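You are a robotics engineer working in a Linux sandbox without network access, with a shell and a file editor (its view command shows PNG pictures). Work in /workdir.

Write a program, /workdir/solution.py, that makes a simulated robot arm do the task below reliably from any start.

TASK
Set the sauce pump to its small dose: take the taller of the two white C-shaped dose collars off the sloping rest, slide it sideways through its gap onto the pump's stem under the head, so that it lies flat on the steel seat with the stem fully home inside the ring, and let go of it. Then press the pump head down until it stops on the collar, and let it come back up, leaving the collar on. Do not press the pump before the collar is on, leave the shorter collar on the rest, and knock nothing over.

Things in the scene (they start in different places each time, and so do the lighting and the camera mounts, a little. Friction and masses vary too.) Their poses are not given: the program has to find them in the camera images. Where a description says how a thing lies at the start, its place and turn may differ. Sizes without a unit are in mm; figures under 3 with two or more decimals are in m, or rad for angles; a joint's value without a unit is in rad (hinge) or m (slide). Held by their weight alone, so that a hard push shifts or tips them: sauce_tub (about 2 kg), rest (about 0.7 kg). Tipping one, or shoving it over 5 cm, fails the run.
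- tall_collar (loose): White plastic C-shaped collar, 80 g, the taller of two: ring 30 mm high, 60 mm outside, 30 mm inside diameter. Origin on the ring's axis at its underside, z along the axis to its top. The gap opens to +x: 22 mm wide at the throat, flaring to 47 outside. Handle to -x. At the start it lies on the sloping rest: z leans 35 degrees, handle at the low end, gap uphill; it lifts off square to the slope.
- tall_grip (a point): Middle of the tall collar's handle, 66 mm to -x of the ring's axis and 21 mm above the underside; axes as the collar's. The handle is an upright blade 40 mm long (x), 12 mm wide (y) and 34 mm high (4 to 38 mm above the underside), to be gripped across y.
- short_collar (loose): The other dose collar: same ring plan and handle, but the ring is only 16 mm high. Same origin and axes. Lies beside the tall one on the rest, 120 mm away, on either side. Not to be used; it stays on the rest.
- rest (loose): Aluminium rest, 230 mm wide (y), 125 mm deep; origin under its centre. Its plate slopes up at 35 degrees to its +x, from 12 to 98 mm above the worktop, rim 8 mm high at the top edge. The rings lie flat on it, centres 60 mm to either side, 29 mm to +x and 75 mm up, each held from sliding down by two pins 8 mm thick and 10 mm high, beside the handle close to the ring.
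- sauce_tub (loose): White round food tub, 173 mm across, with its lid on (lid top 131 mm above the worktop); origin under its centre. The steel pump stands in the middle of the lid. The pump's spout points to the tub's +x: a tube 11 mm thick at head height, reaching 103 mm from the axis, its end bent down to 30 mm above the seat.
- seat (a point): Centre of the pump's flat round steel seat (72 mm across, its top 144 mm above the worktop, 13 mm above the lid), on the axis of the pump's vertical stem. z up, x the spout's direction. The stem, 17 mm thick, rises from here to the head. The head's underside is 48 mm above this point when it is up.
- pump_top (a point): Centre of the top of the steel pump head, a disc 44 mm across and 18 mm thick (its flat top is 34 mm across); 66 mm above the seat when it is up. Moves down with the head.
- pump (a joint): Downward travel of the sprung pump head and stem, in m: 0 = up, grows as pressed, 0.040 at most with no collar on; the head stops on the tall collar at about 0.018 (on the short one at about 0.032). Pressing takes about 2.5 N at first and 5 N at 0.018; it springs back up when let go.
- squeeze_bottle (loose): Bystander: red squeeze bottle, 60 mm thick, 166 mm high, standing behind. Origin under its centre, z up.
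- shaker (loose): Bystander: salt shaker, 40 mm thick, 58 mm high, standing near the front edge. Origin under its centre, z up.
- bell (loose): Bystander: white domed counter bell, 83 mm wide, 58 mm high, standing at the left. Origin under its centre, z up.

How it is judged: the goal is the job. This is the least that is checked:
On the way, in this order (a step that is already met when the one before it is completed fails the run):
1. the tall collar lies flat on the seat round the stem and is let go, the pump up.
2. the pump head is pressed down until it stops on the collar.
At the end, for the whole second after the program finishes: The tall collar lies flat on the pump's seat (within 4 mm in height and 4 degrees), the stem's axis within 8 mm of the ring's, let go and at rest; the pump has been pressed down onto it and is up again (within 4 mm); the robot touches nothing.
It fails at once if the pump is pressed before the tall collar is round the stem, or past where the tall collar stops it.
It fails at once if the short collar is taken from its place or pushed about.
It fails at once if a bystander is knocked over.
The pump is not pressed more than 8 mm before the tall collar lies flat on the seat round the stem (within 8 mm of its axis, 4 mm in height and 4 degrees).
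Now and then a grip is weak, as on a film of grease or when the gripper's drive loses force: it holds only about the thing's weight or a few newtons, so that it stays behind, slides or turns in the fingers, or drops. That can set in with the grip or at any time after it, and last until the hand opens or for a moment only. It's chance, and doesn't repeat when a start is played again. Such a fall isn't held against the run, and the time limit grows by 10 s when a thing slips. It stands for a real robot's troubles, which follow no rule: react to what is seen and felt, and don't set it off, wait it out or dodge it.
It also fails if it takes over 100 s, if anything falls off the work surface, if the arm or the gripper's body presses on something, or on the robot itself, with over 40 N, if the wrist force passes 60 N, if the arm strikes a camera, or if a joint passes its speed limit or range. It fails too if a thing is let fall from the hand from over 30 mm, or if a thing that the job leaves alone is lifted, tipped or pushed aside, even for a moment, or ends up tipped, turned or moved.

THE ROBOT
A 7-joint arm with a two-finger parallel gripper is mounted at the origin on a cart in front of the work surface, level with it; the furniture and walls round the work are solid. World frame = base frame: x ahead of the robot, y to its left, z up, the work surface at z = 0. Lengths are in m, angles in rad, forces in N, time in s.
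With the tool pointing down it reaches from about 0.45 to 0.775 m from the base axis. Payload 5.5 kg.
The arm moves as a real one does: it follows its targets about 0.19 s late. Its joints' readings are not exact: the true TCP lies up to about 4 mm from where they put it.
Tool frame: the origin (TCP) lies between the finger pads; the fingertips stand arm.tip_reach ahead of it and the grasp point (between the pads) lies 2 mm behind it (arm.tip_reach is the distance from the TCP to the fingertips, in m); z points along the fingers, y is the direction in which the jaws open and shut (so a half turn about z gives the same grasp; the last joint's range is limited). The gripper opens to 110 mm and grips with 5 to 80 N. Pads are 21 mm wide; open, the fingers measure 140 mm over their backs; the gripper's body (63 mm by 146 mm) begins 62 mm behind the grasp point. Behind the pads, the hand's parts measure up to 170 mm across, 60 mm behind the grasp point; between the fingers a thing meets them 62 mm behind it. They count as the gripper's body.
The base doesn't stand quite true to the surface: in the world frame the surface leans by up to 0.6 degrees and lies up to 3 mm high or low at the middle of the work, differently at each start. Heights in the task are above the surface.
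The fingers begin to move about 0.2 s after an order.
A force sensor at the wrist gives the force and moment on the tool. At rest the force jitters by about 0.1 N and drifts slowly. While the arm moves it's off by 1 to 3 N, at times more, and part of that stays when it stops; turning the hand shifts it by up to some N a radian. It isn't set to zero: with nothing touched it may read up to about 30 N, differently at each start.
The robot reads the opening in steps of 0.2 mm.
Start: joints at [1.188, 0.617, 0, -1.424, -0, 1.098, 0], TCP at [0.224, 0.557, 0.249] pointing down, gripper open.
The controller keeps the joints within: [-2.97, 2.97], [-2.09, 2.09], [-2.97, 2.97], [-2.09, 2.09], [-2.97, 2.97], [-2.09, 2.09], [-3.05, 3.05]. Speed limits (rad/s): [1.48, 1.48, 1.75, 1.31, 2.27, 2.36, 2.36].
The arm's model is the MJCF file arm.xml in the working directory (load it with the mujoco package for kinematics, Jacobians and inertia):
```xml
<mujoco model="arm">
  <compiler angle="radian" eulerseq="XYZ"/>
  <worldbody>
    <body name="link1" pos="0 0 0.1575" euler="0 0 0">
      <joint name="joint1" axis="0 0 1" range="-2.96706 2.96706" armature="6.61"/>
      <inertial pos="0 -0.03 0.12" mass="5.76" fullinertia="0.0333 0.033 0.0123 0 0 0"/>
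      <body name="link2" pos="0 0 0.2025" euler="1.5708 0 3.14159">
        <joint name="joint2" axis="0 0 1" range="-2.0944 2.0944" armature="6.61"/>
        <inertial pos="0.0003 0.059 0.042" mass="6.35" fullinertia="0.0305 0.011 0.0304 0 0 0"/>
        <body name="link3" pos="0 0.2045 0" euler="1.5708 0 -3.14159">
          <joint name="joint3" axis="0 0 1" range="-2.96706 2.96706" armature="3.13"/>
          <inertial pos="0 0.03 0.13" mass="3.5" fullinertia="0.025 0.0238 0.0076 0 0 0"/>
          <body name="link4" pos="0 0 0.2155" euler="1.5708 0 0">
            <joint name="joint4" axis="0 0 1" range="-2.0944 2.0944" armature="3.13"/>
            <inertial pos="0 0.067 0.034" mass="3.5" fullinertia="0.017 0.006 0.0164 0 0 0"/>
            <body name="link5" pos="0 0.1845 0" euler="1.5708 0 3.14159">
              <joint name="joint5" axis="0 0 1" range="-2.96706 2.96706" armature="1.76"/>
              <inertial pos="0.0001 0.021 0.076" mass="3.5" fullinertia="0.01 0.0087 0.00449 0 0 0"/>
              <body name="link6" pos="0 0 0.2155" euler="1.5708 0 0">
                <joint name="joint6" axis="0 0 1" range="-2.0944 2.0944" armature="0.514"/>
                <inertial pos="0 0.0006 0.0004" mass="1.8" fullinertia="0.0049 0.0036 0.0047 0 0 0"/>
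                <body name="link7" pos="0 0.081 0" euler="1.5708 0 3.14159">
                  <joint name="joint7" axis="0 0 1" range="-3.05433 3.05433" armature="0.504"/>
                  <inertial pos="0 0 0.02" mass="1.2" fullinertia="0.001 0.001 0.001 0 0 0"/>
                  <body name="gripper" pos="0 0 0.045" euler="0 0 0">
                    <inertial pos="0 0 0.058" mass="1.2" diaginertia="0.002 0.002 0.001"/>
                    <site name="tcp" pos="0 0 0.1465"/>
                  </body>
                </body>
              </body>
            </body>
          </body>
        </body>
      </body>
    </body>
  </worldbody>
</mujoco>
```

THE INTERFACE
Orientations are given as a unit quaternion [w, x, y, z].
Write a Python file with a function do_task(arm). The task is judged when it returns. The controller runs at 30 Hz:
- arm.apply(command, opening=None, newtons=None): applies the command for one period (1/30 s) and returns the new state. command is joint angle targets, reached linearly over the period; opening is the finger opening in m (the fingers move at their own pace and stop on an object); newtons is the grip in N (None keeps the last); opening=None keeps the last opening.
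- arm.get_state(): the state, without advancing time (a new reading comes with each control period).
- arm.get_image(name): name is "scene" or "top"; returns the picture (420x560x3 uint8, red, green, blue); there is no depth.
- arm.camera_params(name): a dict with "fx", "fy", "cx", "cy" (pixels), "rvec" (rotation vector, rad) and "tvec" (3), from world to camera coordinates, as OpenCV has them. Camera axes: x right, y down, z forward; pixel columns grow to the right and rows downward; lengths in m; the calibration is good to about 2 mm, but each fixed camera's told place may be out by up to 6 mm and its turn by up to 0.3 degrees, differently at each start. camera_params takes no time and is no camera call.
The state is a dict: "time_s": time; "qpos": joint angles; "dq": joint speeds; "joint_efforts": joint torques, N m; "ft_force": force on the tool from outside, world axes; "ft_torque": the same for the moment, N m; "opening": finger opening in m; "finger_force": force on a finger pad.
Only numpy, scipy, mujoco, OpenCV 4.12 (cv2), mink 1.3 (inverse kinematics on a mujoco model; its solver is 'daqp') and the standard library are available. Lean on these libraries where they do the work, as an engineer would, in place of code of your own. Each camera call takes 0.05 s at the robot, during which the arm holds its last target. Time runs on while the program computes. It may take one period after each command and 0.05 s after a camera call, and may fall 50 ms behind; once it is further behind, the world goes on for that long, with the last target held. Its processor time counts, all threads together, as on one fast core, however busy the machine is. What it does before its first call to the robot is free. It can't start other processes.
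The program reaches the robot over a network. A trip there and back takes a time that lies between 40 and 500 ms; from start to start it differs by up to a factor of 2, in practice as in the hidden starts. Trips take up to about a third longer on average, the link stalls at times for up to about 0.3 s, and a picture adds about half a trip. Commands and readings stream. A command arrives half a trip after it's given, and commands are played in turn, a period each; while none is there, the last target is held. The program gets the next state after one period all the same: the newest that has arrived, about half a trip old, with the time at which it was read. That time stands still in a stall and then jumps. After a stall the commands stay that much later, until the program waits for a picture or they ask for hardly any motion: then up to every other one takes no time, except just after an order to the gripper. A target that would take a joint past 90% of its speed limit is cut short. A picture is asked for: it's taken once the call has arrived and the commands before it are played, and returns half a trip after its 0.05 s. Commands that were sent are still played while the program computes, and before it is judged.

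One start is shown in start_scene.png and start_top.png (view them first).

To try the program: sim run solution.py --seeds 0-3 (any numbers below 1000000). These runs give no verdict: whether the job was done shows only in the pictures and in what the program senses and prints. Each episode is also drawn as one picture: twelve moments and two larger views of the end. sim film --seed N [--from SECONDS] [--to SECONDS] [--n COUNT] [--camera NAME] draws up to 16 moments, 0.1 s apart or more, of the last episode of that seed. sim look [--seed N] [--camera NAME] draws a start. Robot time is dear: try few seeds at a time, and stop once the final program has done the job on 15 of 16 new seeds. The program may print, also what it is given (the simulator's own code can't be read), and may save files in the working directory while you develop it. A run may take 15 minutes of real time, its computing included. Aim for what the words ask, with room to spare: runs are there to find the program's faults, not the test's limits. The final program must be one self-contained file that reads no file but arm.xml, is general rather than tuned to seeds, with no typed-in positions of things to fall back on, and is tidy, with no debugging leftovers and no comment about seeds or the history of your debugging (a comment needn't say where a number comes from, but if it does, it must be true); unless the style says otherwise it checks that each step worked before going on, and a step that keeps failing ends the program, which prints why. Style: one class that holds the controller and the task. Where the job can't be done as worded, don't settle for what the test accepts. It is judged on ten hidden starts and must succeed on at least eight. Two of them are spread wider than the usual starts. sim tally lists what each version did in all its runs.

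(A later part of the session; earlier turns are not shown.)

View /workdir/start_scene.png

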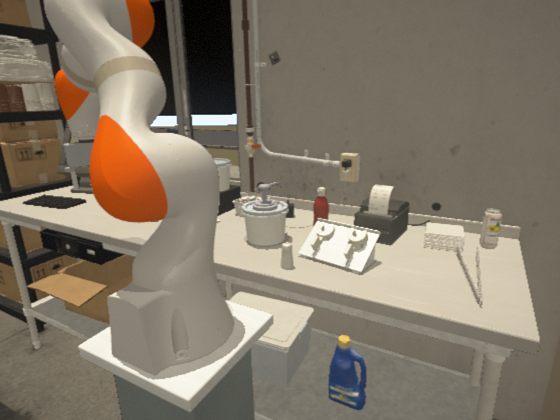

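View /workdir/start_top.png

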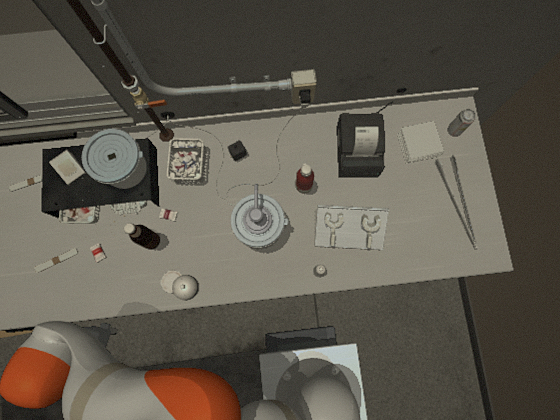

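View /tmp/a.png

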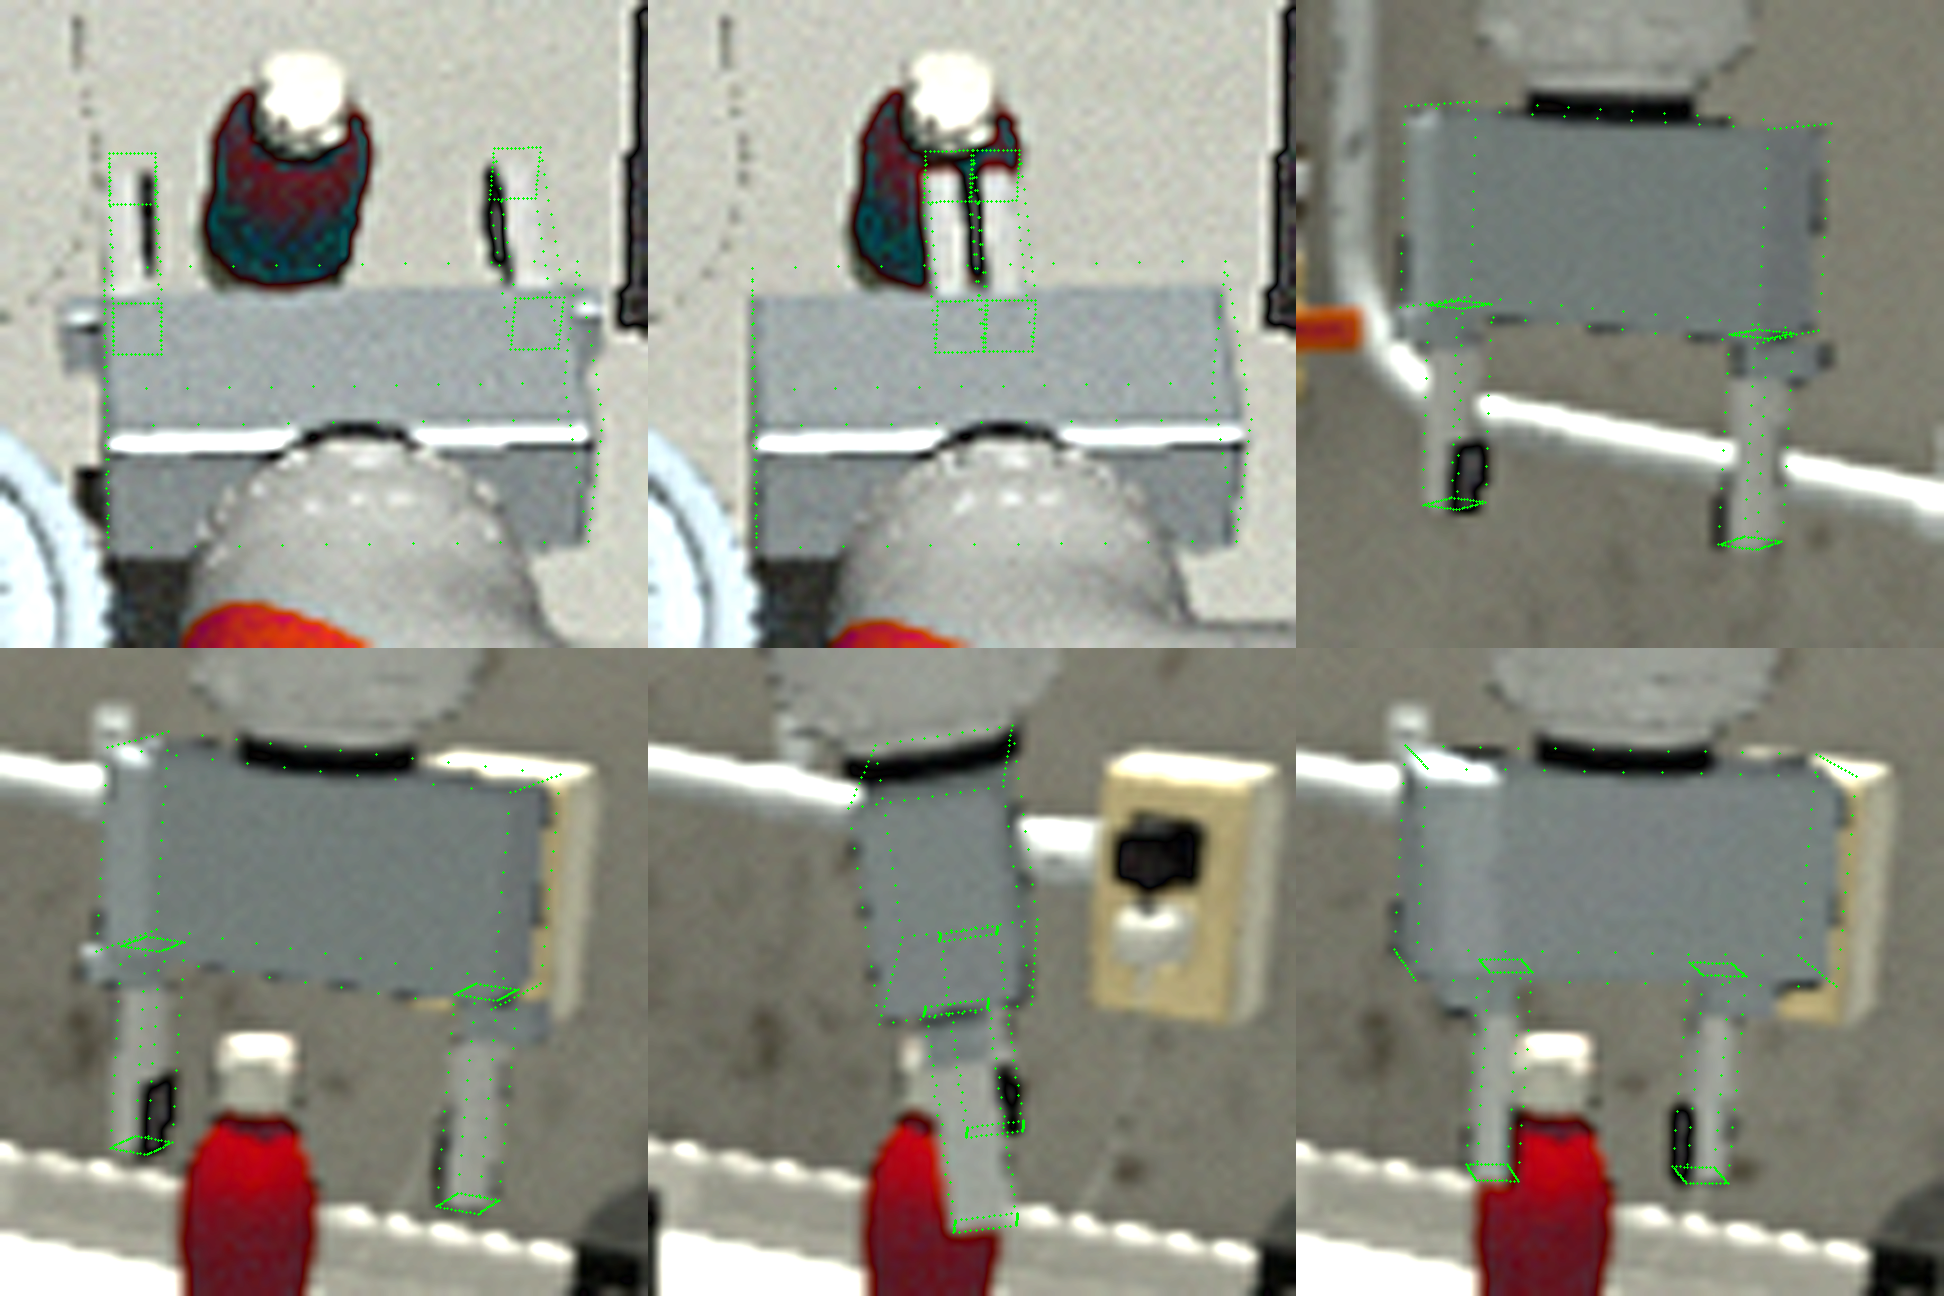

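```bash
cd /workdir; python -c "
import mujoco; print(mujoco.mj_multiRay.__doc__); print(mujoco.mj_geomDistance.__doc__)
import mink,inspect; print(inspect.signature(mink.solve_ik), inspect.signature(mink.ConfigurationLimit.__init__))"
cat > dev/p1.py <<'E'
"""Fit the tall dose collar to the sauce pump and press the pump once.

Things are found by matching the edges of a rendered model to the pictures. Sightings of the
hand tie the two cameras to the arm. Every contact is approached slowly under a force guard.
"""
import itertools
from types import SimpleNamespace

import cv2
import mink
import mujoco
import numpy as np
from scipy.optimize import least_squares, minimize
from scipy.spatial.transform import Rotation

RATE = 30
CAMERAS = ("top", "scene")
JOINT_RANGE = np.array([2.97, 2.09, 2.97, 2.09, 2.97, 2.09, 3.05]) - 0.015
JOINT_SPEED = np.array([1.48, 1.48, 1.75, 1.31, 2.27, 2.36, 2.36])
SLOPE = np.radians(35)
SEAT_Z = 0.144
HEAD_TOP = 0.066        # above the seat
STROKE = 0.018          # the head's travel down to the tall collar
BLADE = 0.012           # thickness of the handle
PAD_BEHIND_TCP = 0.002
X, Y, Z = np.eye(3)
GROUP = dict(other=0, hand=1, rest=2, tub=3, tall=4, short=5)


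def pose(position=(0, 0, 0), rotvec=(0, 0, 0)):
    T = np.eye(4)
    T[:3, :3] = cv2.Rodrigues(np.array(rotvec, float))[0]
    T[:3, 3] = position
    return T


def transform(T, points):
    return np.asarray(points) @ T[:3, :3].T + T[:3, 3]


def shifted(T, offset):
    return pose(offset) @ T


def turn_about(point, rotvec):
    return pose(point, rotvec) @ pose(-np.asarray(point))


def angle_between(a, b):
    return np.arctan2(np.linalg.norm(np.cross(a, b)), np.dot(a, b))


def heading(vector):
    return np.arctan2(vector[1], vector[0])


def wrapped(angle):
    return (angle + np.pi) % (2 * np.pi) - np.pi


def edge_field(image, blur):
    """Gradient of a many-channel image: its size, and its doubled direction (free of sign)."""
    smooth = cv2.GaussianBlur(image, (0, 0), blur)
    gx, gy = (cv2.Sobel(smooth, -1, *order, scale=1 / 8) for order in ((1, 0), (0, 1)))
    xx, yy, xy = (np.einsum("ijk,ijk->ij", a, b) / image.shape[2]
                  for a, b in ((gx, gx), (gy, gy), (gx, gy)))
    size = np.sqrt(xx + yy + 1e-9)
    return size, np.dstack([xx - yy, 2 * xy]) / (size * size)[..., None]


def build_model():
    """The arm with a simple skin, and the things of the task as freely placed bodies."""
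    spec = mujoco.MjSpec.from_file("arm.xml")
    kind = mujoco.mjtGeom

    def add(body, group, shade=0.5, **geom):
        body.add_geom(group=GROUP[group], rgba=[shade] * 3 + [1], contype=0, conaffinity=0,
                      density=0, **geom)

    def box(body, group, low, high, frame=np.eye(4), **more):
        low, high = np.array(low) / 1000, np.array(high) / 1000
        add(body, group, type=kind.mjGEOM_BOX, size=np.abs(high - low) / 2,
            pos=transform(frame, (low + high) / 2),
            quat=Rotation.from_matrix(frame[:3, :3]).as_quat(scalar_first=True), **more)

    def rod(body, group, radius, start, end, shape=kind.mjGEOM_CYLINDER, **more):
        add(body, group, type=shape, size=[radius / 1000, 0, 0],
            fromto=np.r_[start, end] / 1000, **more)

    def hull(body, group, corners, **more):
        name = f"hull{len(spec.meshes)}"
        spec.add_mesh(name=name, uservert=np.ravel(corners) / 1000)
        add(body, group, type=kind.mjGEOM_MESH, meshname=name, **more)

    def lathe(body, group, profile, **more):
        turn = np.linspace(0, 2 * np.pi, 32, endpoint=False)
        hull(body, group, [(r * np.cos(a), r * np.sin(a), z) for r, z in profile for a in turn],
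             **more)

    def thing(name):
        return spec.worldbody.add_body(name=name, mocap=True)

    for link, radius, end in (("link1", 105, (0, 0, 200)), ("link2", 90, (0, 420, 0)),
                              ("link4", 80, (0, 400, 0)), ("link6", 70, (0, 20, 0))):
        rod(spec.body(link), "other", radius, (0, 0, 0), end, kind.mjGEOM_CAPSULE)
    rod(spec.body("link7"), "other", 48, (0, 0, -20), (0, 0, 45))

    palm = spec.body("gripper").add_body(name="palm", pos=[0, 0, 0.1465])
    rod(palm, "hand", 31.5, (0, 0, -146.5), (0, 0, -136.5), shade=0)
    hull(palm, "hand", [np.array(sign) * ((22, 70, 33.25) + 3 * axis) - (0, 0, 100.25)
                        for sign in itertools.product((1, -1), repeat=3) for axis in np.eye(3)])
    for name, side in (("left", 1), ("right", -1)):
        finger = palm.add_body(name=name)
        box(finger, "hand", (-10.5, 0, -16), (10.5, 3 * side, 11), shade=0)
        box(finger, "hand", (-10.5, 3 * side, -52), (10.5, 15 * side, 11), shade=0.7)
        box(finger, "hand", (-11, 3 * side, -64), (11, 30 * side, -52))

    for name, height in (("tall", 30), ("short", 16)):
        collar = thing(name)
        rims = [[(r * np.cos(a), r * np.sin(a)) for a in np.linspace(gap, 2 * np.pi - gap, 15)]
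                for r, gap in ((15, np.arcsin(11 / 15)), (30, np.arcsin(23.5 / 30)))]
        for i in range(14):
            hull(collar, name, [(*xy, z) for rim in rims for xy in rim[i:i + 2]
                                for z in (0, height)], shade=1)
        box(collar, name, (-46, -6, 4), (-28, 6, 16), shade=1)
        box(collar, name, (-86, -6, 4), (-46, 6, 38), shade=1)

    rest, plate = thing("rest"), pose((0, 0, 0.055), -SLOPE * Y)
    box(rest, "rest", (-75, -115, -4), (75, 115, 0), plate)
    box(rest, "rest", (71, -115, 0), (75, 115, 8), plate)

    tub = thing("tub")
    lathe(tub, "tub", ((70, 0), (80, 120)), shade=1)
    lathe(tub, "tub", ((86, 121), (86, 127), (83, 131)))
    rod(tub, "tub", 45, (0, 0, 130), (0, 0, 136), shade=0.1)
    rod(tub, "tub", 36, (0, 0, 136), (0, 0, 144), shade=0.1)
    rod(tub, "tub", 8.5, (0, 0, 144), (0, 0, 192), shade=0.1)
    lathe(tub, "tub", ((17, 192), (22, 197), (22, 205), (17, 210)), shade=0.1)
    rod(tub, "tub", 5.5, (0, 0, 201), (92, 0, 201), kind.mjGEOM_CAPSULE, shade=0.1)
    rod(tub, "tub", 5.5, (92, 0, 201), (98, 0, 179), kind.mjGEOM_CAPSULE, shade=0.1)

    rod(thing("bottle"), "other", 35, (0, 0, 0), (0, 0, 166))
    box(thing("table"), "other", (200, -1000, -40), (1000, 1000, 0))
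    return spec.compile()


class PumpTask:
    """The controller, the perception and the task."""

    def __init__(self, arm):
        self.arm = arm
        self.model = build_model()
        self.data = mujoco.MjData(self.model)
        self.solver = mink.Configuration(self.model)
        self.tool_task = mink.FrameTask("tcp", "site", position_cost=1.0, orientation_cost=0.3)
        self.posture_task = mink.PostureTask(self.model, 0.003 * np.array([0, 0, 1, 0, 1, 0, 0]))
        self.posture_task.set_target(np.zeros(7))
        self.limits = [mink.ConfigurationLimit(self.model, min_distance_from_limits=0.02)]
        self.state = arm.get_state()
        self.command = np.array(self.state["qpos"])
        self.opening, self.newtons = None, None
        self.lens = {name: arm.camera_params(name) for name in CAMERAS}
        self.told = {name: pose(p["tvec"], p["rvec"]) for name, p in self.lens.items()}
        self.sightings = []
        self.side = 1
        self.yaw = dict(rest=0.0, tub=0.0)
        self.adopt(np.zeros(26))

    # ---- The model of the world ----

    def put(self, name, T):
        index = self.model.body(name).mocapid[0]
        self.data.mocap_pos[index] = T[:3, 3]
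        self.data.mocap_quat[index] = Rotation.from_matrix(T[:3, :3]).as_quat(scalar_first=True)
        mujoco.mj_kinematics(self.model, self.data)

    def tool_at(self, q, opening=None):
        """Pose the model's arm and return its tool frame."""
        if opening is not None:
            self.model.body("left").pos[1] = opening / 2
            self.model.body("right").pos[1] = -opening / 2
        self.data.qpos[:] = q
        mujoco.mj_kinematics(self.model, self.data)
        T = pose(self.data.site_xpos[0])
        T[:3, :3] = self.data.site_xmat[0].reshape(3, 3)
        return T

    def on_table(self, xy, yaw=0.0):
        """The frame of a thing that stands on the worktop."""
        height, roll, pitch = self.table
        z = height + roll * xy[1] - pitch * (xy[0] - 0.55)
        return pose((xy[0], xy[1], z), (roll, pitch, 0)) @ pose(rotvec=yaw * Z)

    def standing(self, name):
        return self.on_table(self.xy[name], self.yaw[name])

    @staticmethod
    def slot(rest, side):
        return rest @ pose((0.029, 0.06 * side, 0.075), -SLOPE * Y)

    def put_rest(self, rest):
        self.put("rest", rest)
        self.put("tall", self.slot(rest, self.side))
        self.put("short", self.slot(rest, -self.side))

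    # ---- Calibration ----

    def adopt(self, estimate):
        """Take over an estimate of the cameras', joints' and table's errors and of the places."""
        self.estimate = estimate
        top, scene, self.joint_error, self.table, rest, tub = np.split(estimate, (6, 12, 19, 22, 24))
        self.camera = {name: pose(error[:3], error[3:]) @ self.told[name]
                       for name, error in zip(CAMERAS, (top, scene))}
        self.xy = dict(rest=rest, tub=tub)

    def calibrate(self):
        """Bundle adjustment: the least errors that explain all sightings so far."""
        spread = np.r_[2 * (3 * [0.003] + 3 * [0.0026]), 7 * [0.002], 0.002, 0.005, 0.005, 4 * [1]]

        def residuals(scaled):
            self.adopt(scaled * spread)
            misses = [(self.project(s.camera, transform(s.frame(), s.anchor)) - s.pixel) / s.noise
                      for s in self.sightings]
            return np.concatenate([scaled[:22], *misses])

        fit = least_squares(residuals, self.estimate / spread, loss="soft_l1", f_scale=2.5,
                            x_scale="jac", ftol=1e-4, max_nfev=15)
        self.adopt(fit.x * spread)
        self.put("table", self.on_table((0, 0)))
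        self.put("tub", self.standing("tub"))
        self.put("rest", self.standing("rest"))
        self.put("short", self.slot(self.standing("rest"), -self.side))

    def sight(self, view, groups, frame, reach, noise):
        """Measure where in a picture a posed part of the model is, and note it if it is clear."""
        edges = self.edges(view.camera, groups)
        if len(edges.points) < 100:
            return False
        centre = edges.points.mean(0)
        motion, score = self.slide(view, edges, reach)
        if score < MATCH:
            return False
        self.sightings.append(SimpleNamespace(
            camera=view.camera, frame=frame, anchor=transform(np.linalg.inv(frame()), centre),
            pixel=self.project(view.camera, transform(motion, centre)), noise=noise, score=score))
        return True

    def sight_hand(self, view):
        def frame():
            return self.tool_at(view.q + self.joint_error, view.opening)
        frame()
        return self.sight(view, ["hand"], frame, reach=6, noise=0.25)

    # ---- Pictures and edge matching ----

    def look(self, camera):
        """Take a picture; its edge field is kept at twice the resolution."""
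        image = self.arm.get_image(camera)
        self.state = self.arm.get_state()
        large = cv2.resize(image.astype(np.float32), None, fx=2, fy=2, interpolation=cv2.INTER_CUBIC)
        size, direction = edge_field(large, BLUR)
        strength = size / (cv2.GaussianBlur(size, (0, 0), 4) + EPS)
        return SimpleNamespace(camera=camera, image=image, size=size,
                               field=direction * strength[..., None],
                               q=np.array(self.state["qpos"]), opening=self.state["opening"])

    def eye(self, camera):
        return np.linalg.inv(self.camera[camera])[:3, 3]

    def project(self, camera, points):
        p, lens = transform(self.camera[camera], points), self.lens[camera]
        return p[..., :2] / p[..., 2:] * (lens["fx"], lens["fy"]) + (lens["cx"], lens["cy"])

    def rays(self, camera, pixels):
        lens = self.lens[camera]
        flat = (pixels - np.array([lens["cx"], lens["cy"]])) / (lens["fx"], lens["fy"])
        rays = np.concatenate([flat, np.ones_like(flat[..., :1])], -1) @ self.camera[camera][:3, :3]
        return rays / np.linalg.norm(rays, axis=-1, keepdims=True)

    def at_height(self, camera, pixels, z):
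        eye, rays = self.eye(camera), self.rays(camera, pixels)
        return eye + rays * (z - eye[2]) / rays[..., 2:]

    def cast(self, camera, rays, groups):
        count = rays.size // 3
        geom, depth, normal = np.empty(count, np.int32), np.empty(count), np.empty(3 * count)
        mask = np.array([name in groups for name in GROUP], np.uint8)
        mujoco.mj_multiRay(self.model, self.data, self.eye(camera), rays.ravel(), mask, True, -1,
                           geom, depth, normal, count, 10.0)
        shape = rays.shape[:-1]
        return geom.reshape(shape), np.where(geom < 0, 9, depth).reshape(shape), normal.reshape(rays.shape)

    def geoms(self, groups):
        return np.flatnonzero(np.isin(self.model.geom_group, [GROUP[name] for name in groups]))

    def edges(self, camera, groups, step=0.5, occluded=True):
        """Points on the model's visible edges, with their doubled directions in the picture."""
        geoms = self.geoms(groups)
        signs = np.array(list(itertools.product((1, -1), repeat=3)))
        bounds = self.model.geom_aabb[geoms]
        corners = np.einsum("gij,gcj->gci", self.data.geom_xmat[geoms].reshape(-1, 3, 3),
                            bounds[:, None, :3] + signs * bounds[:, None, 3:])
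        outline = self.project(camera, corners + self.data.geom_xpos[geoms, None]).reshape(-1, 2)
        axes = (np.arange(a - 2, b + 2, step) for a, b in zip(outline.min(0), outline.max(0)))
        rays = self.rays(camera, np.dstack(np.meshgrid(*axes)))
        geom, depth, normal = self.cast(camera, rays, groups)
        hit = (geom >= 0)[..., None]
        look = np.dstack([0.7 * normal, 2 * self.model.geom_rgba[geom, 0], np.ones_like(depth)]) * hit
        direction = edge_field(look.astype(np.float32), 1.0)[1]
        points, weights = [], []
        for a, b, sign in ((np.s_[:, 1:], np.s_[:, :-1], 1), (np.s_[1:], np.s_[:-1], -1)):
            found = np.linalg.norm(look[a] - look[b], axis=2) > 0.5
            near = np.minimum(depth[a], depth[b])[found, None]
            points.append((rays[a][found] + rays[b][found]) / 2 * near)
            doubled = (direction[a][found] + direction[b][found]) / 2
            weights.append(doubled * np.sqrt(np.clip((1 + sign * doubled[:, :1]) / 2, 0, 1)))
        points, weights = np.concatenate(points), np.concatenate(weights)
        if occluded:
            distance = np.linalg.norm(points, axis=1)
            others = self.cast(camera, points / distance[:, None], set(GROUP) - set(groups))[1]
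            seen = others > distance - 0.006
            points, weights = points[seen], weights[seen]
        total = np.linalg.norm(weights, axis=1).sum() + 1e-9
        return SimpleNamespace(points=points + self.eye(camera), weights=weights / total)

    def match(self, view, edges, motion):
        """How well the edges, moved rigidly, agree with the picture's."""
        pixels = 2 * self.project(view.camera, transform(motion, edges.points)) + 0.5
        seen = cv2.remap(view.field, pixels[None].astype(np.float32), None, cv2.INTER_LINEAR)
        return float(np.sum(seen[0] * edges.weights))

    def refine(self, pairs, motion, size):
        """Climb to the best match over (view, edges) pairs; motion's unit is about a millimetre."""
        def cost(x):
            moved = motion(x)
            return -np.mean([self.match(view, edges, moved) for view, edges in pairs])
        simplex = np.vstack([np.zeros(size), 2 * np.eye(size)])
        fit = minimize(cost, simplex[0], method="Nelder-Mead",
                       options=dict(initial_simplex=simplex, xatol=0.1, fatol=1e-3))
        return motion(fit.x), -fit.fun

    def scan(self, view, edges, low, high, allowed=None):
        """The best whole-pixel shift of the edges between two bounds, and its match."""
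        if not hasattr(view, "coarse"):
            small = cv2.resize(view.field, None, fx=0.5, fy=0.5, interpolation=cv2.INTER_AREA)
            view.coarse = cv2.copyMakeBorder(small, *4 * [BORDER], cv2.BORDER_CONSTANT)
        pixels = np.round(self.project(view.camera, edges.points)).astype(int) + BORDER
        first, last = pixels.min(0), pixels.max(0)
        template = np.zeros((*(last - first + 1)[::-1], 2), np.float32)
        np.add.at(template, tuple((pixels - first).T[::-1]), edges.weights)
        (u0, v0), (u1, v1) = first + low, last + high + 1
        scores = cv2.matchTemplate(view.coarse[v0:v1, u0:u1], template, cv2.TM_CCORR)
        _, score, _, where = cv2.minMaxLoc(scores, allowed)
        return np.array(where) + low, score

    def slide(self, view, edges, reach):
        """Slide the edges across the line of sight, by up to reach pixels, onto the picture's."""
        shift = self.scan(view, edges, -reach, reach)[0]
        T, centre = self.camera[view.camera], edges.points.mean(0)
        start = shift * transform(T, centre)[2] / self.lens[view.camera]["fx"]
        return self.refine([(view, edges)], lambda x: pose((start + x / 1000) @ T[:2, :3]), 2)

    def within_reach(self, view, z):
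        """Mask of the pixels that show a place at height z which the arm can work at."""
        rows, columns = view.image.shape[:2]
        places = self.at_height(view.camera, np.dstack(np.meshgrid(range(columns), range(rows))), z)
        return (np.hypot(places[..., 0], places[..., 1]) < 0.82) & (places[..., 0] > 0.3)

    def search(self, view, groups, put, frames, mask):
        """Try each frame at every place of the mask; return (match, frame) pairs, best first."""
        u, v, width, height = cv2.boundingRect(mask.astype(np.uint8))
        allowed = mask[v:v + height, u:u + width].astype(np.uint8)
        found = []
        for T in frames:
            put(T)
            edges = self.edges(view.camera, groups, step=1.0, occluded=False)
            centre = edges.points.mean(0)
            pixel = self.project(view.camera, centre)
            low = (u, v) - np.round(pixel).astype(int)
            shift, score = self.scan(view, edges, low, low + (width - 1, height - 1), allowed)
            place = self.at_height(view.camera, pixel + shift, centre[2])
            found.append((score, shifted(T, place - centre)))
        return sorted(found, key=lambda pair: -pair[0])

    def settle_on_table(self, view, groups, put, T):
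        """Refine the place and turn of a standing thing in one picture."""
        for _ in range(2):
            put(T)
            motion, score = self.refine(
                [(view, self.edges(view.camera, groups))],
                lambda x: pose((x[0] / 1000, x[1] / 1000, 0)) @ turn_about(T[:3, 3], x[2] / 80 * Z), 3)
            T = motion @ T
        put(T)
        return T, score

    # ---- Finding the things ----

    def survey(self):
        """Find the tub, the rest, the taller collar and the bottle."""
        top, scene = self.first = [self.look(name) for name in CAMERAS]
        self.tool_at(top.q, top.opening)
        self.find_bottle(top)
        self.find_tub(top)
        self.find_rest(top, scene)
        for view in (top, scene):
            self.sight(view, ["rest", "tall", "short"], lambda: self.standing("rest"), 7, 0.25)
            self.sight(view, ["tub"], lambda: self.standing("tub"), 7, 0.25 if view is top else 0.5)
        self.calibrate()

    def find_bottle(self, top):
        red, green, blue = cv2.blur(top.image, (5, 5)).astype(int).transpose(2, 0, 1)
        mask = (red > 1.4 * green + 8) & (green < 1.35 * blue + 5) & self.within_reach(top, 0.3)
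        count, _, stats, centres = cv2.connectedComponentsWithStats(mask.astype(np.uint8))
        if count > 1:
            largest = 1 + stats[1:, cv2.CC_STAT_AREA].argmax()
            self.put("bottle", self.on_table(self.at_height("top", centres[largest], 0.09)))

    def find_tub(self, top):
        def put(T):
            self.put("tub", T)
        T = self.search(top, ["tub"], put, [pose(MIDDLE)], self.within_reach(top, 0.13))[0][1]
        T = self.settle_on_table(top, ["tub"], put, T)[0]
        radii = np.linspace(0.028, 0.09, 20)
        flanks = np.array([(r, y, 0.201) for r in radii for y in (-0.005, 0.005)])

        def spout_match(yaw):
            ends = self.project("top", transform(T @ pose(rotvec=yaw * Z), flanks[[0, -2]]))
            doubled = 2 * heading(ends[1] - ends[0]) + np.pi
            weights = np.array([np.cos(doubled), np.sin(doubled)]) / len(flanks)
            edges = SimpleNamespace(points=flanks, weights=weights)
            return self.match(top, edges, T @ pose(rotvec=yaw * Z))

        T = T @ pose(rotvec=max(np.radians(np.arange(0, 360, 2)), key=spout_match) * Z)
        T, score = self.settle_on_table(top, ["tub"], put, T)
        if score < MATCH:
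            raise RuntimeError("the tub is not to be seen")
        self.xy["tub"][:], self.yaw["tub"] = T[:2, 3], heading(T[:3, 0])

    def find_rest(self, top, scene):
        groups = ["rest", "tall", "short"]
        frames = [pose(MIDDLE, yaw * Z) for yaw in np.radians(np.arange(-75, 76, 5))]
        rough = self.search(top, groups, self.put_rest, frames, self.within_reach(top, 0.07))[0][1]
        fits = []
        for self.side in (1, -1):
            T, score = self.settle_on_table(top, groups, self.put_rest, rough)
            oblique = self.slide(scene, self.edges("scene", groups), 7)[1]
            fits.append((score + oblique, self.side, T))
        score, self.side, T = max(fits, key=lambda fit: fit[0])
        self.dbg = [f[0] for f in fits]
        if score < 2 * MATCH:
            raise RuntimeError("the rest is not to be seen")
        self.put_rest(T)
        self.xy["rest"][:], self.yaw["rest"] = T[:2, 3], heading(T[:3, 0])

MIDDLE=(0.55,0,0); MATCH=0.2; BORDER=100; BLUR=1.0; EPS=1.5
E
cat > dev/off.py <<'E'
import sys,pickle,glob,time,numpy as np,cv2,importlib
sys.path.insert(0,'.')
class Fake:
    tip_reach=.011
    def __init__(s,d): s.d=d;s.st=d['state'];s.ims={n:d[n][0] for n in('top','scene')}
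    def get_state(s): return s.st
    def camera_params(s,n): return s.d[n+'_p']
    def get_image(s,n): return s.ims[n]
def draw(t,view,groups,k=5,half=50,motion=np.eye(4)):
    e=t.edges(view.camera,groups);P=e.points@motion[:3,:3].T+motion[:3,3]
    if not len(P): return np.zeros((2*half*k,2*half*k,3),np.uint8)
    uv=t.project(view.camera,P);c=uv.mean(0).round().astype(int)
    im=cv2.copyMakeBorder(view.image,*4*[half],0)[c[1]:c[1]+2*half,c[0]:c[0]+2*half,::-1]
    im=cv2.resize(im,None,fx=k,fy=k,interpolation=cv2.INTER_CUBIC)
    for p in ((uv-c+half+.5)*k).astype(int): 
        if 0<=p.min() and p.max()<2*half*k: im[p[1],p[0]]=(0,0,255)
    return im
if __name__=='__main__':
    S=importlib.import_module(sys.argv[1]);rows=[]
    for f in sorted(glob.glob('data/cap_*')):
        t=S.PumpTask(Fake(pickle.load(open(f,'rb'))));t0=time.process_time();t.survey()
        print(t.side,np.round(getattr(t,'dbg',0),2),t.xy['rest'].round(3),t.xy['tub'].round(3),np.degrees(list(t.yaw.values())).round(),t.data.body('bottle').xpos.round(2),[round(s.score,2) for s in t.sightings],np.round([t.project(s.camera,S.transform(s.frame(),s.anchor))-s.pixel for s in t.sightings],1).ravel(),round(time.process_time()-t0,2))
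        t.put_rest(t.standing('rest'))
        rows.append(np.hstack([draw(t,v,g) for v in t.first for g in(['rest','tall','short'],['tub'])]))
    cv2.imwrite('/tmp/a.png',np.vstack([rows[i] for i in(0,5,10)]))
E
OMP_NUM_THREADS=1 python dev/off.py p1
```

View /tmp/a.png

```text
mj_multiRay(m: mujoco._structs.MjModel, d: mujoco._structs.MjData, pnt: typing.Annotated[numpy.typing.NDArray[numpy.float64], "[3, 1]"], vec: typing.Annotated[numpy.typing.NDArray[numpy.float64], "[m, 1]"], geomgroup: typing.Annotated[numpy.typing.NDArray[numpy.uint8], "[6, 1]"] | None, flg_static: bool, bodyexclude: typing.SupportsInt | typing.SupportsIndex, geomid: typing.Annotated[numpy.typing.NDArray[numpy.int32], "[m, 1]", "flags.writeable"], dist: typing.Annotated[numpy.typing.NDArray[numpy.float64], "[m, 1]", "flags.writeable"], normal: typing.Annotated[numpy.typing.NDArray[numpy.float64], "[m, 1]", "flags.writeable"] | None, nray: typing.SupportsInt | typing.SupportsIndex, cutoff: typing.SupportsFloat | typing.SupportsIndex) -> None

Intersect multiple rays emanating from a single point, compute normals if given. Similar semantics to mj_ray, but vec, normal and dist are arrays. Geoms further than cutoff are ignored.

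mj_geomDistance(m: mujoco._structs.MjModel, d: mujoco._structs.MjData, geom1: typing.SupportsInt | typing.SupportsIndex, geom2: typing.SupportsInt | typing.SupportsIndex, distmax: typing.SupportsFloat | typing.SupportsIndex, fromto: typing.Annotated[numpy.typing.NDArray[numpy.float64], "[m, n]", "flags.writeable", "flags.c_contiguous"] | None) -> float

Return smallest signed distance between two geoms and optionally segment from geom1 to geom2.

(configuration: mink.configuration.Configuration, tasks: Sequence[mink.tasks.task.BaseTask], dt: float, solver: str, damping: float = 1e-12, safety_break: bool = False, limits: Optional[Sequence[mink.limits.limit.Limit]] = None, constraints: Optional[Sequence[mink.tasks.task.Task]] = None, **kwargs) -> numpy.ndarray (self, model: mujoco._structs.MjModel, gain: float = 0.95, min_distance_from_limits: float = 0.0)
-1 [1.56 1.8 ] [ 0.578 -0.158] [0.495 0.272] [  0. -25.] [ 0.73 -0.05  0.  ] [np.float64(0.86), np.float64(0.81), np.float64(0.94), np.float64(0.52)] [ 0.1  0.  -0.1  0.  -0.  -0.2  0.3  0.7] 1.84
1 [1.62 1.45] [ 0.445 -0.21 ] [0.491 0.145] [-9. 26.] [0.66 0.02 0.  ] [np.float64(0.7), np.float64(0.82), np.float64(0.92), np.float64(0.88)] [ 0.1 -0.1 -0.   0.  -0.1  0.1  0.2 -0.1] 2.65
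-1 [1.54 1.8 ] [ 0.556 -0.147] [0.582 0.161] [  1. -30.] [0.66 0.02 0.  ] [np.float64(0.85), np.float64(0.81), np.float64(0.98), np.float64(0.71)] [ 0.1  0.  -0.1  0.  -0.1 -0.1  0.4  0.9] 2.32
-1 [1.28 1.43] [ 0.474 -0.188] [0.571 0.108] [-23.   7.] [ 0.74 -0.05  0.  ] [np.float64(0.58), np.float64(0.86), np.float64(0.94), np.float64(0.73)] [-0.1  0.   0.1 -0.   0.1  0.  -0.3 -0.3] 2.31
-1 [1.54 1.83] [ 0.484 -0.14 ] [0.427 0.195] [ 22. -30.] [ 0.69 -0.03  0.  ] [np.float64(0.85), np.float64(0.86), np.float64(0.99), np.float64(0.95)] [ 0.   0.  -0.  -0.  -0.  -0.1  0.1  0.3] 2.06
-1 [1.53 1.56] [ 0.592 -0.183] [0.518 0.269] [15. -5.] [0.53 0.63 0.  ] [np.float64(0.65), np.float64(0.8), np.float64(0.98), np.float64(0.68)] [-0.1  0.   0.  -0.   0.1 -0.  -0.2  0.3] 2.09
-1 [1.55 1.77] [ 0.553 -0.325] [0.471 0.239] [-16.  24.] [ 0.68 -0.06  0.  ] [np.float64(0.75), np.float64(0.86), np.float64(1.02), np.float64(0.77)] [ 0.  -0.  -0.   0.  -0.   0.1  0.2 -0.1] 2.23
1 [1.72 1.61] [ 0.602 -0.237] [0.562 0.176] [  2. -16.] [ 0.67 -0.03  0.  ] [np.float64(0.85), np.float64(0.82), np.float64(0.88), np.float64(0.74)] [ 0.   0.  -0.  -0.  -0.  -0.2  0.1  0.9] 2.12
-1 [1.44 1.77] [ 0.481 -0.132] [0.545 0.233] [  2. -25.] [ 0.75 -0.1   0.  ] [np.float64(0.75), np.float64(0.74), np.float64(1.02), np.float64(0.7)] [ 0.  -0.  -0.  -0.  -0.  -0.   0.   0.4] 2.08
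-1 [1.75 1.88] [ 0.553 -0.321] [0.555 0.264] [-21.  18.] [ 0.75 -0.1   0.  ] [np.float64(0.84), np.float64(0.84), np.float64(1.05), np.float64(0.67)] [-0.  -0.   0.  -0.   0.   0.  -0.1 -0.1] 1.86
1 [1.56 1.33] [ 0.58  -0.231] [0.456 0.077] [ -2. -28.] [ 0.71 -0.04  0.  ] [np.float64(0.74), np.float64(0.85), np.float64(0.83), np.float64(0.73)] [-0.  -0.   0.   0.  -0.   0.1  0.  -0.6] 2.01
1 [1.64 1.54] [ 0.553 -0.223] [0.526 0.158] [ 0. 26.] [ 0.73 -0.08  0.  ] [np.float64(0.71), np.float64(1.0), np.float64(0.93), np.float64(0.88)] [ 0.1 -0.1 -0.1  0.1 -0.1  0.1  0.6 -0.2] 1.76
-1 [1.46 1.74] [ 0.521 -0.183] [0.489 0.275] [18. -3.] [ 0.71 -0.05  0.  ] [np.float64(0.71), np.float64(0.82), np.float64(1.04), np.float64(0.66)] [ 0.   0.  -0.  -0.  -0.  -0.1  0.1  0.3] 1.99
1 [1.8  1.59] [ 0.486 -0.33 ] [0.552 0.258] [-14. -16.] [ 0.68 -0.08  0.  ] [np.float64(0.74), np.float64(0.82), np.float64(1.06), np.float64(0.78)] [ 0.1 -0.1 -0.   0.1 -0.1  0.1  0.4 -0.3] 2.12
1 [2.01 1.59] [ 0.479 -0.079] [0.601 0.138] [19. 26.] [ 0.66 -0.04  0.  ] [np.float64(0.95), np.float64(0.85), np.float64(1.06), np.float64(0.55)] [-0.   0.   0.  -0.   0.  -0.  -0.1  0.1] 1.79
1 [1.82 1.61] [ 0.508 -0.289] [0.522 0.152] [-27. -24.] [ 0.71 -0.06  0.  ] [np.float64(0.87), np.float64(0.78), np.float64(0.95), np.float64(0.85)] [ 0.1  0.  -0.1  0.  -0.1 -0.1  0.2  0.3] 2.04
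1 [1.6  1.27] [ 0.459 -0.162] [0.571 0.181] [14. -6.] [ 0.66 -0.07  0.  ] [np.float64(0.68), np.float64(0.88), np.float64(0.91), np.float64(0.8)] [-0.1  0.   0.1 -0.   0.1  0.  -0.3 -0. ] 1.82
1 [1.59 1.4 ] [ 0.559 -0.285] [0.592 0.15 ] [ 7. -6.] [ 0.64 -0.11  0.  ] [np.float64(0.71), np.float64(0.84), np.float64(0.88), np.float64(0.56)] [ 0.1 -0.1 -0.1  0.  -0.1  0.1  0.4 -0.1] 2.24
1 [1.78 1.41] [ 0.526 -0.228] [0.52  0.154] [  8. -23.] [ 0.68 -0.1   0.  ] [np.float64(0.77), np.float64(0.78), np.float64(1.01), np.float64(0.81)] [ 0.1 -0.  -0.  -0.  -0.1 -0.   0.1  0.2] 1.8
1 [1.98 1.67] [ 0.548 -0.094] [0.54  0.158] [ 26. -24.] [0.65 0.04 0.  ] [np.float64(0.93), np.float64(0.71), np.float64(1.05), np.float64(0.71)] [ 0.1  0.  -0.1  0.  -0.1 -0.1  0.3  0.3] 2.03
```

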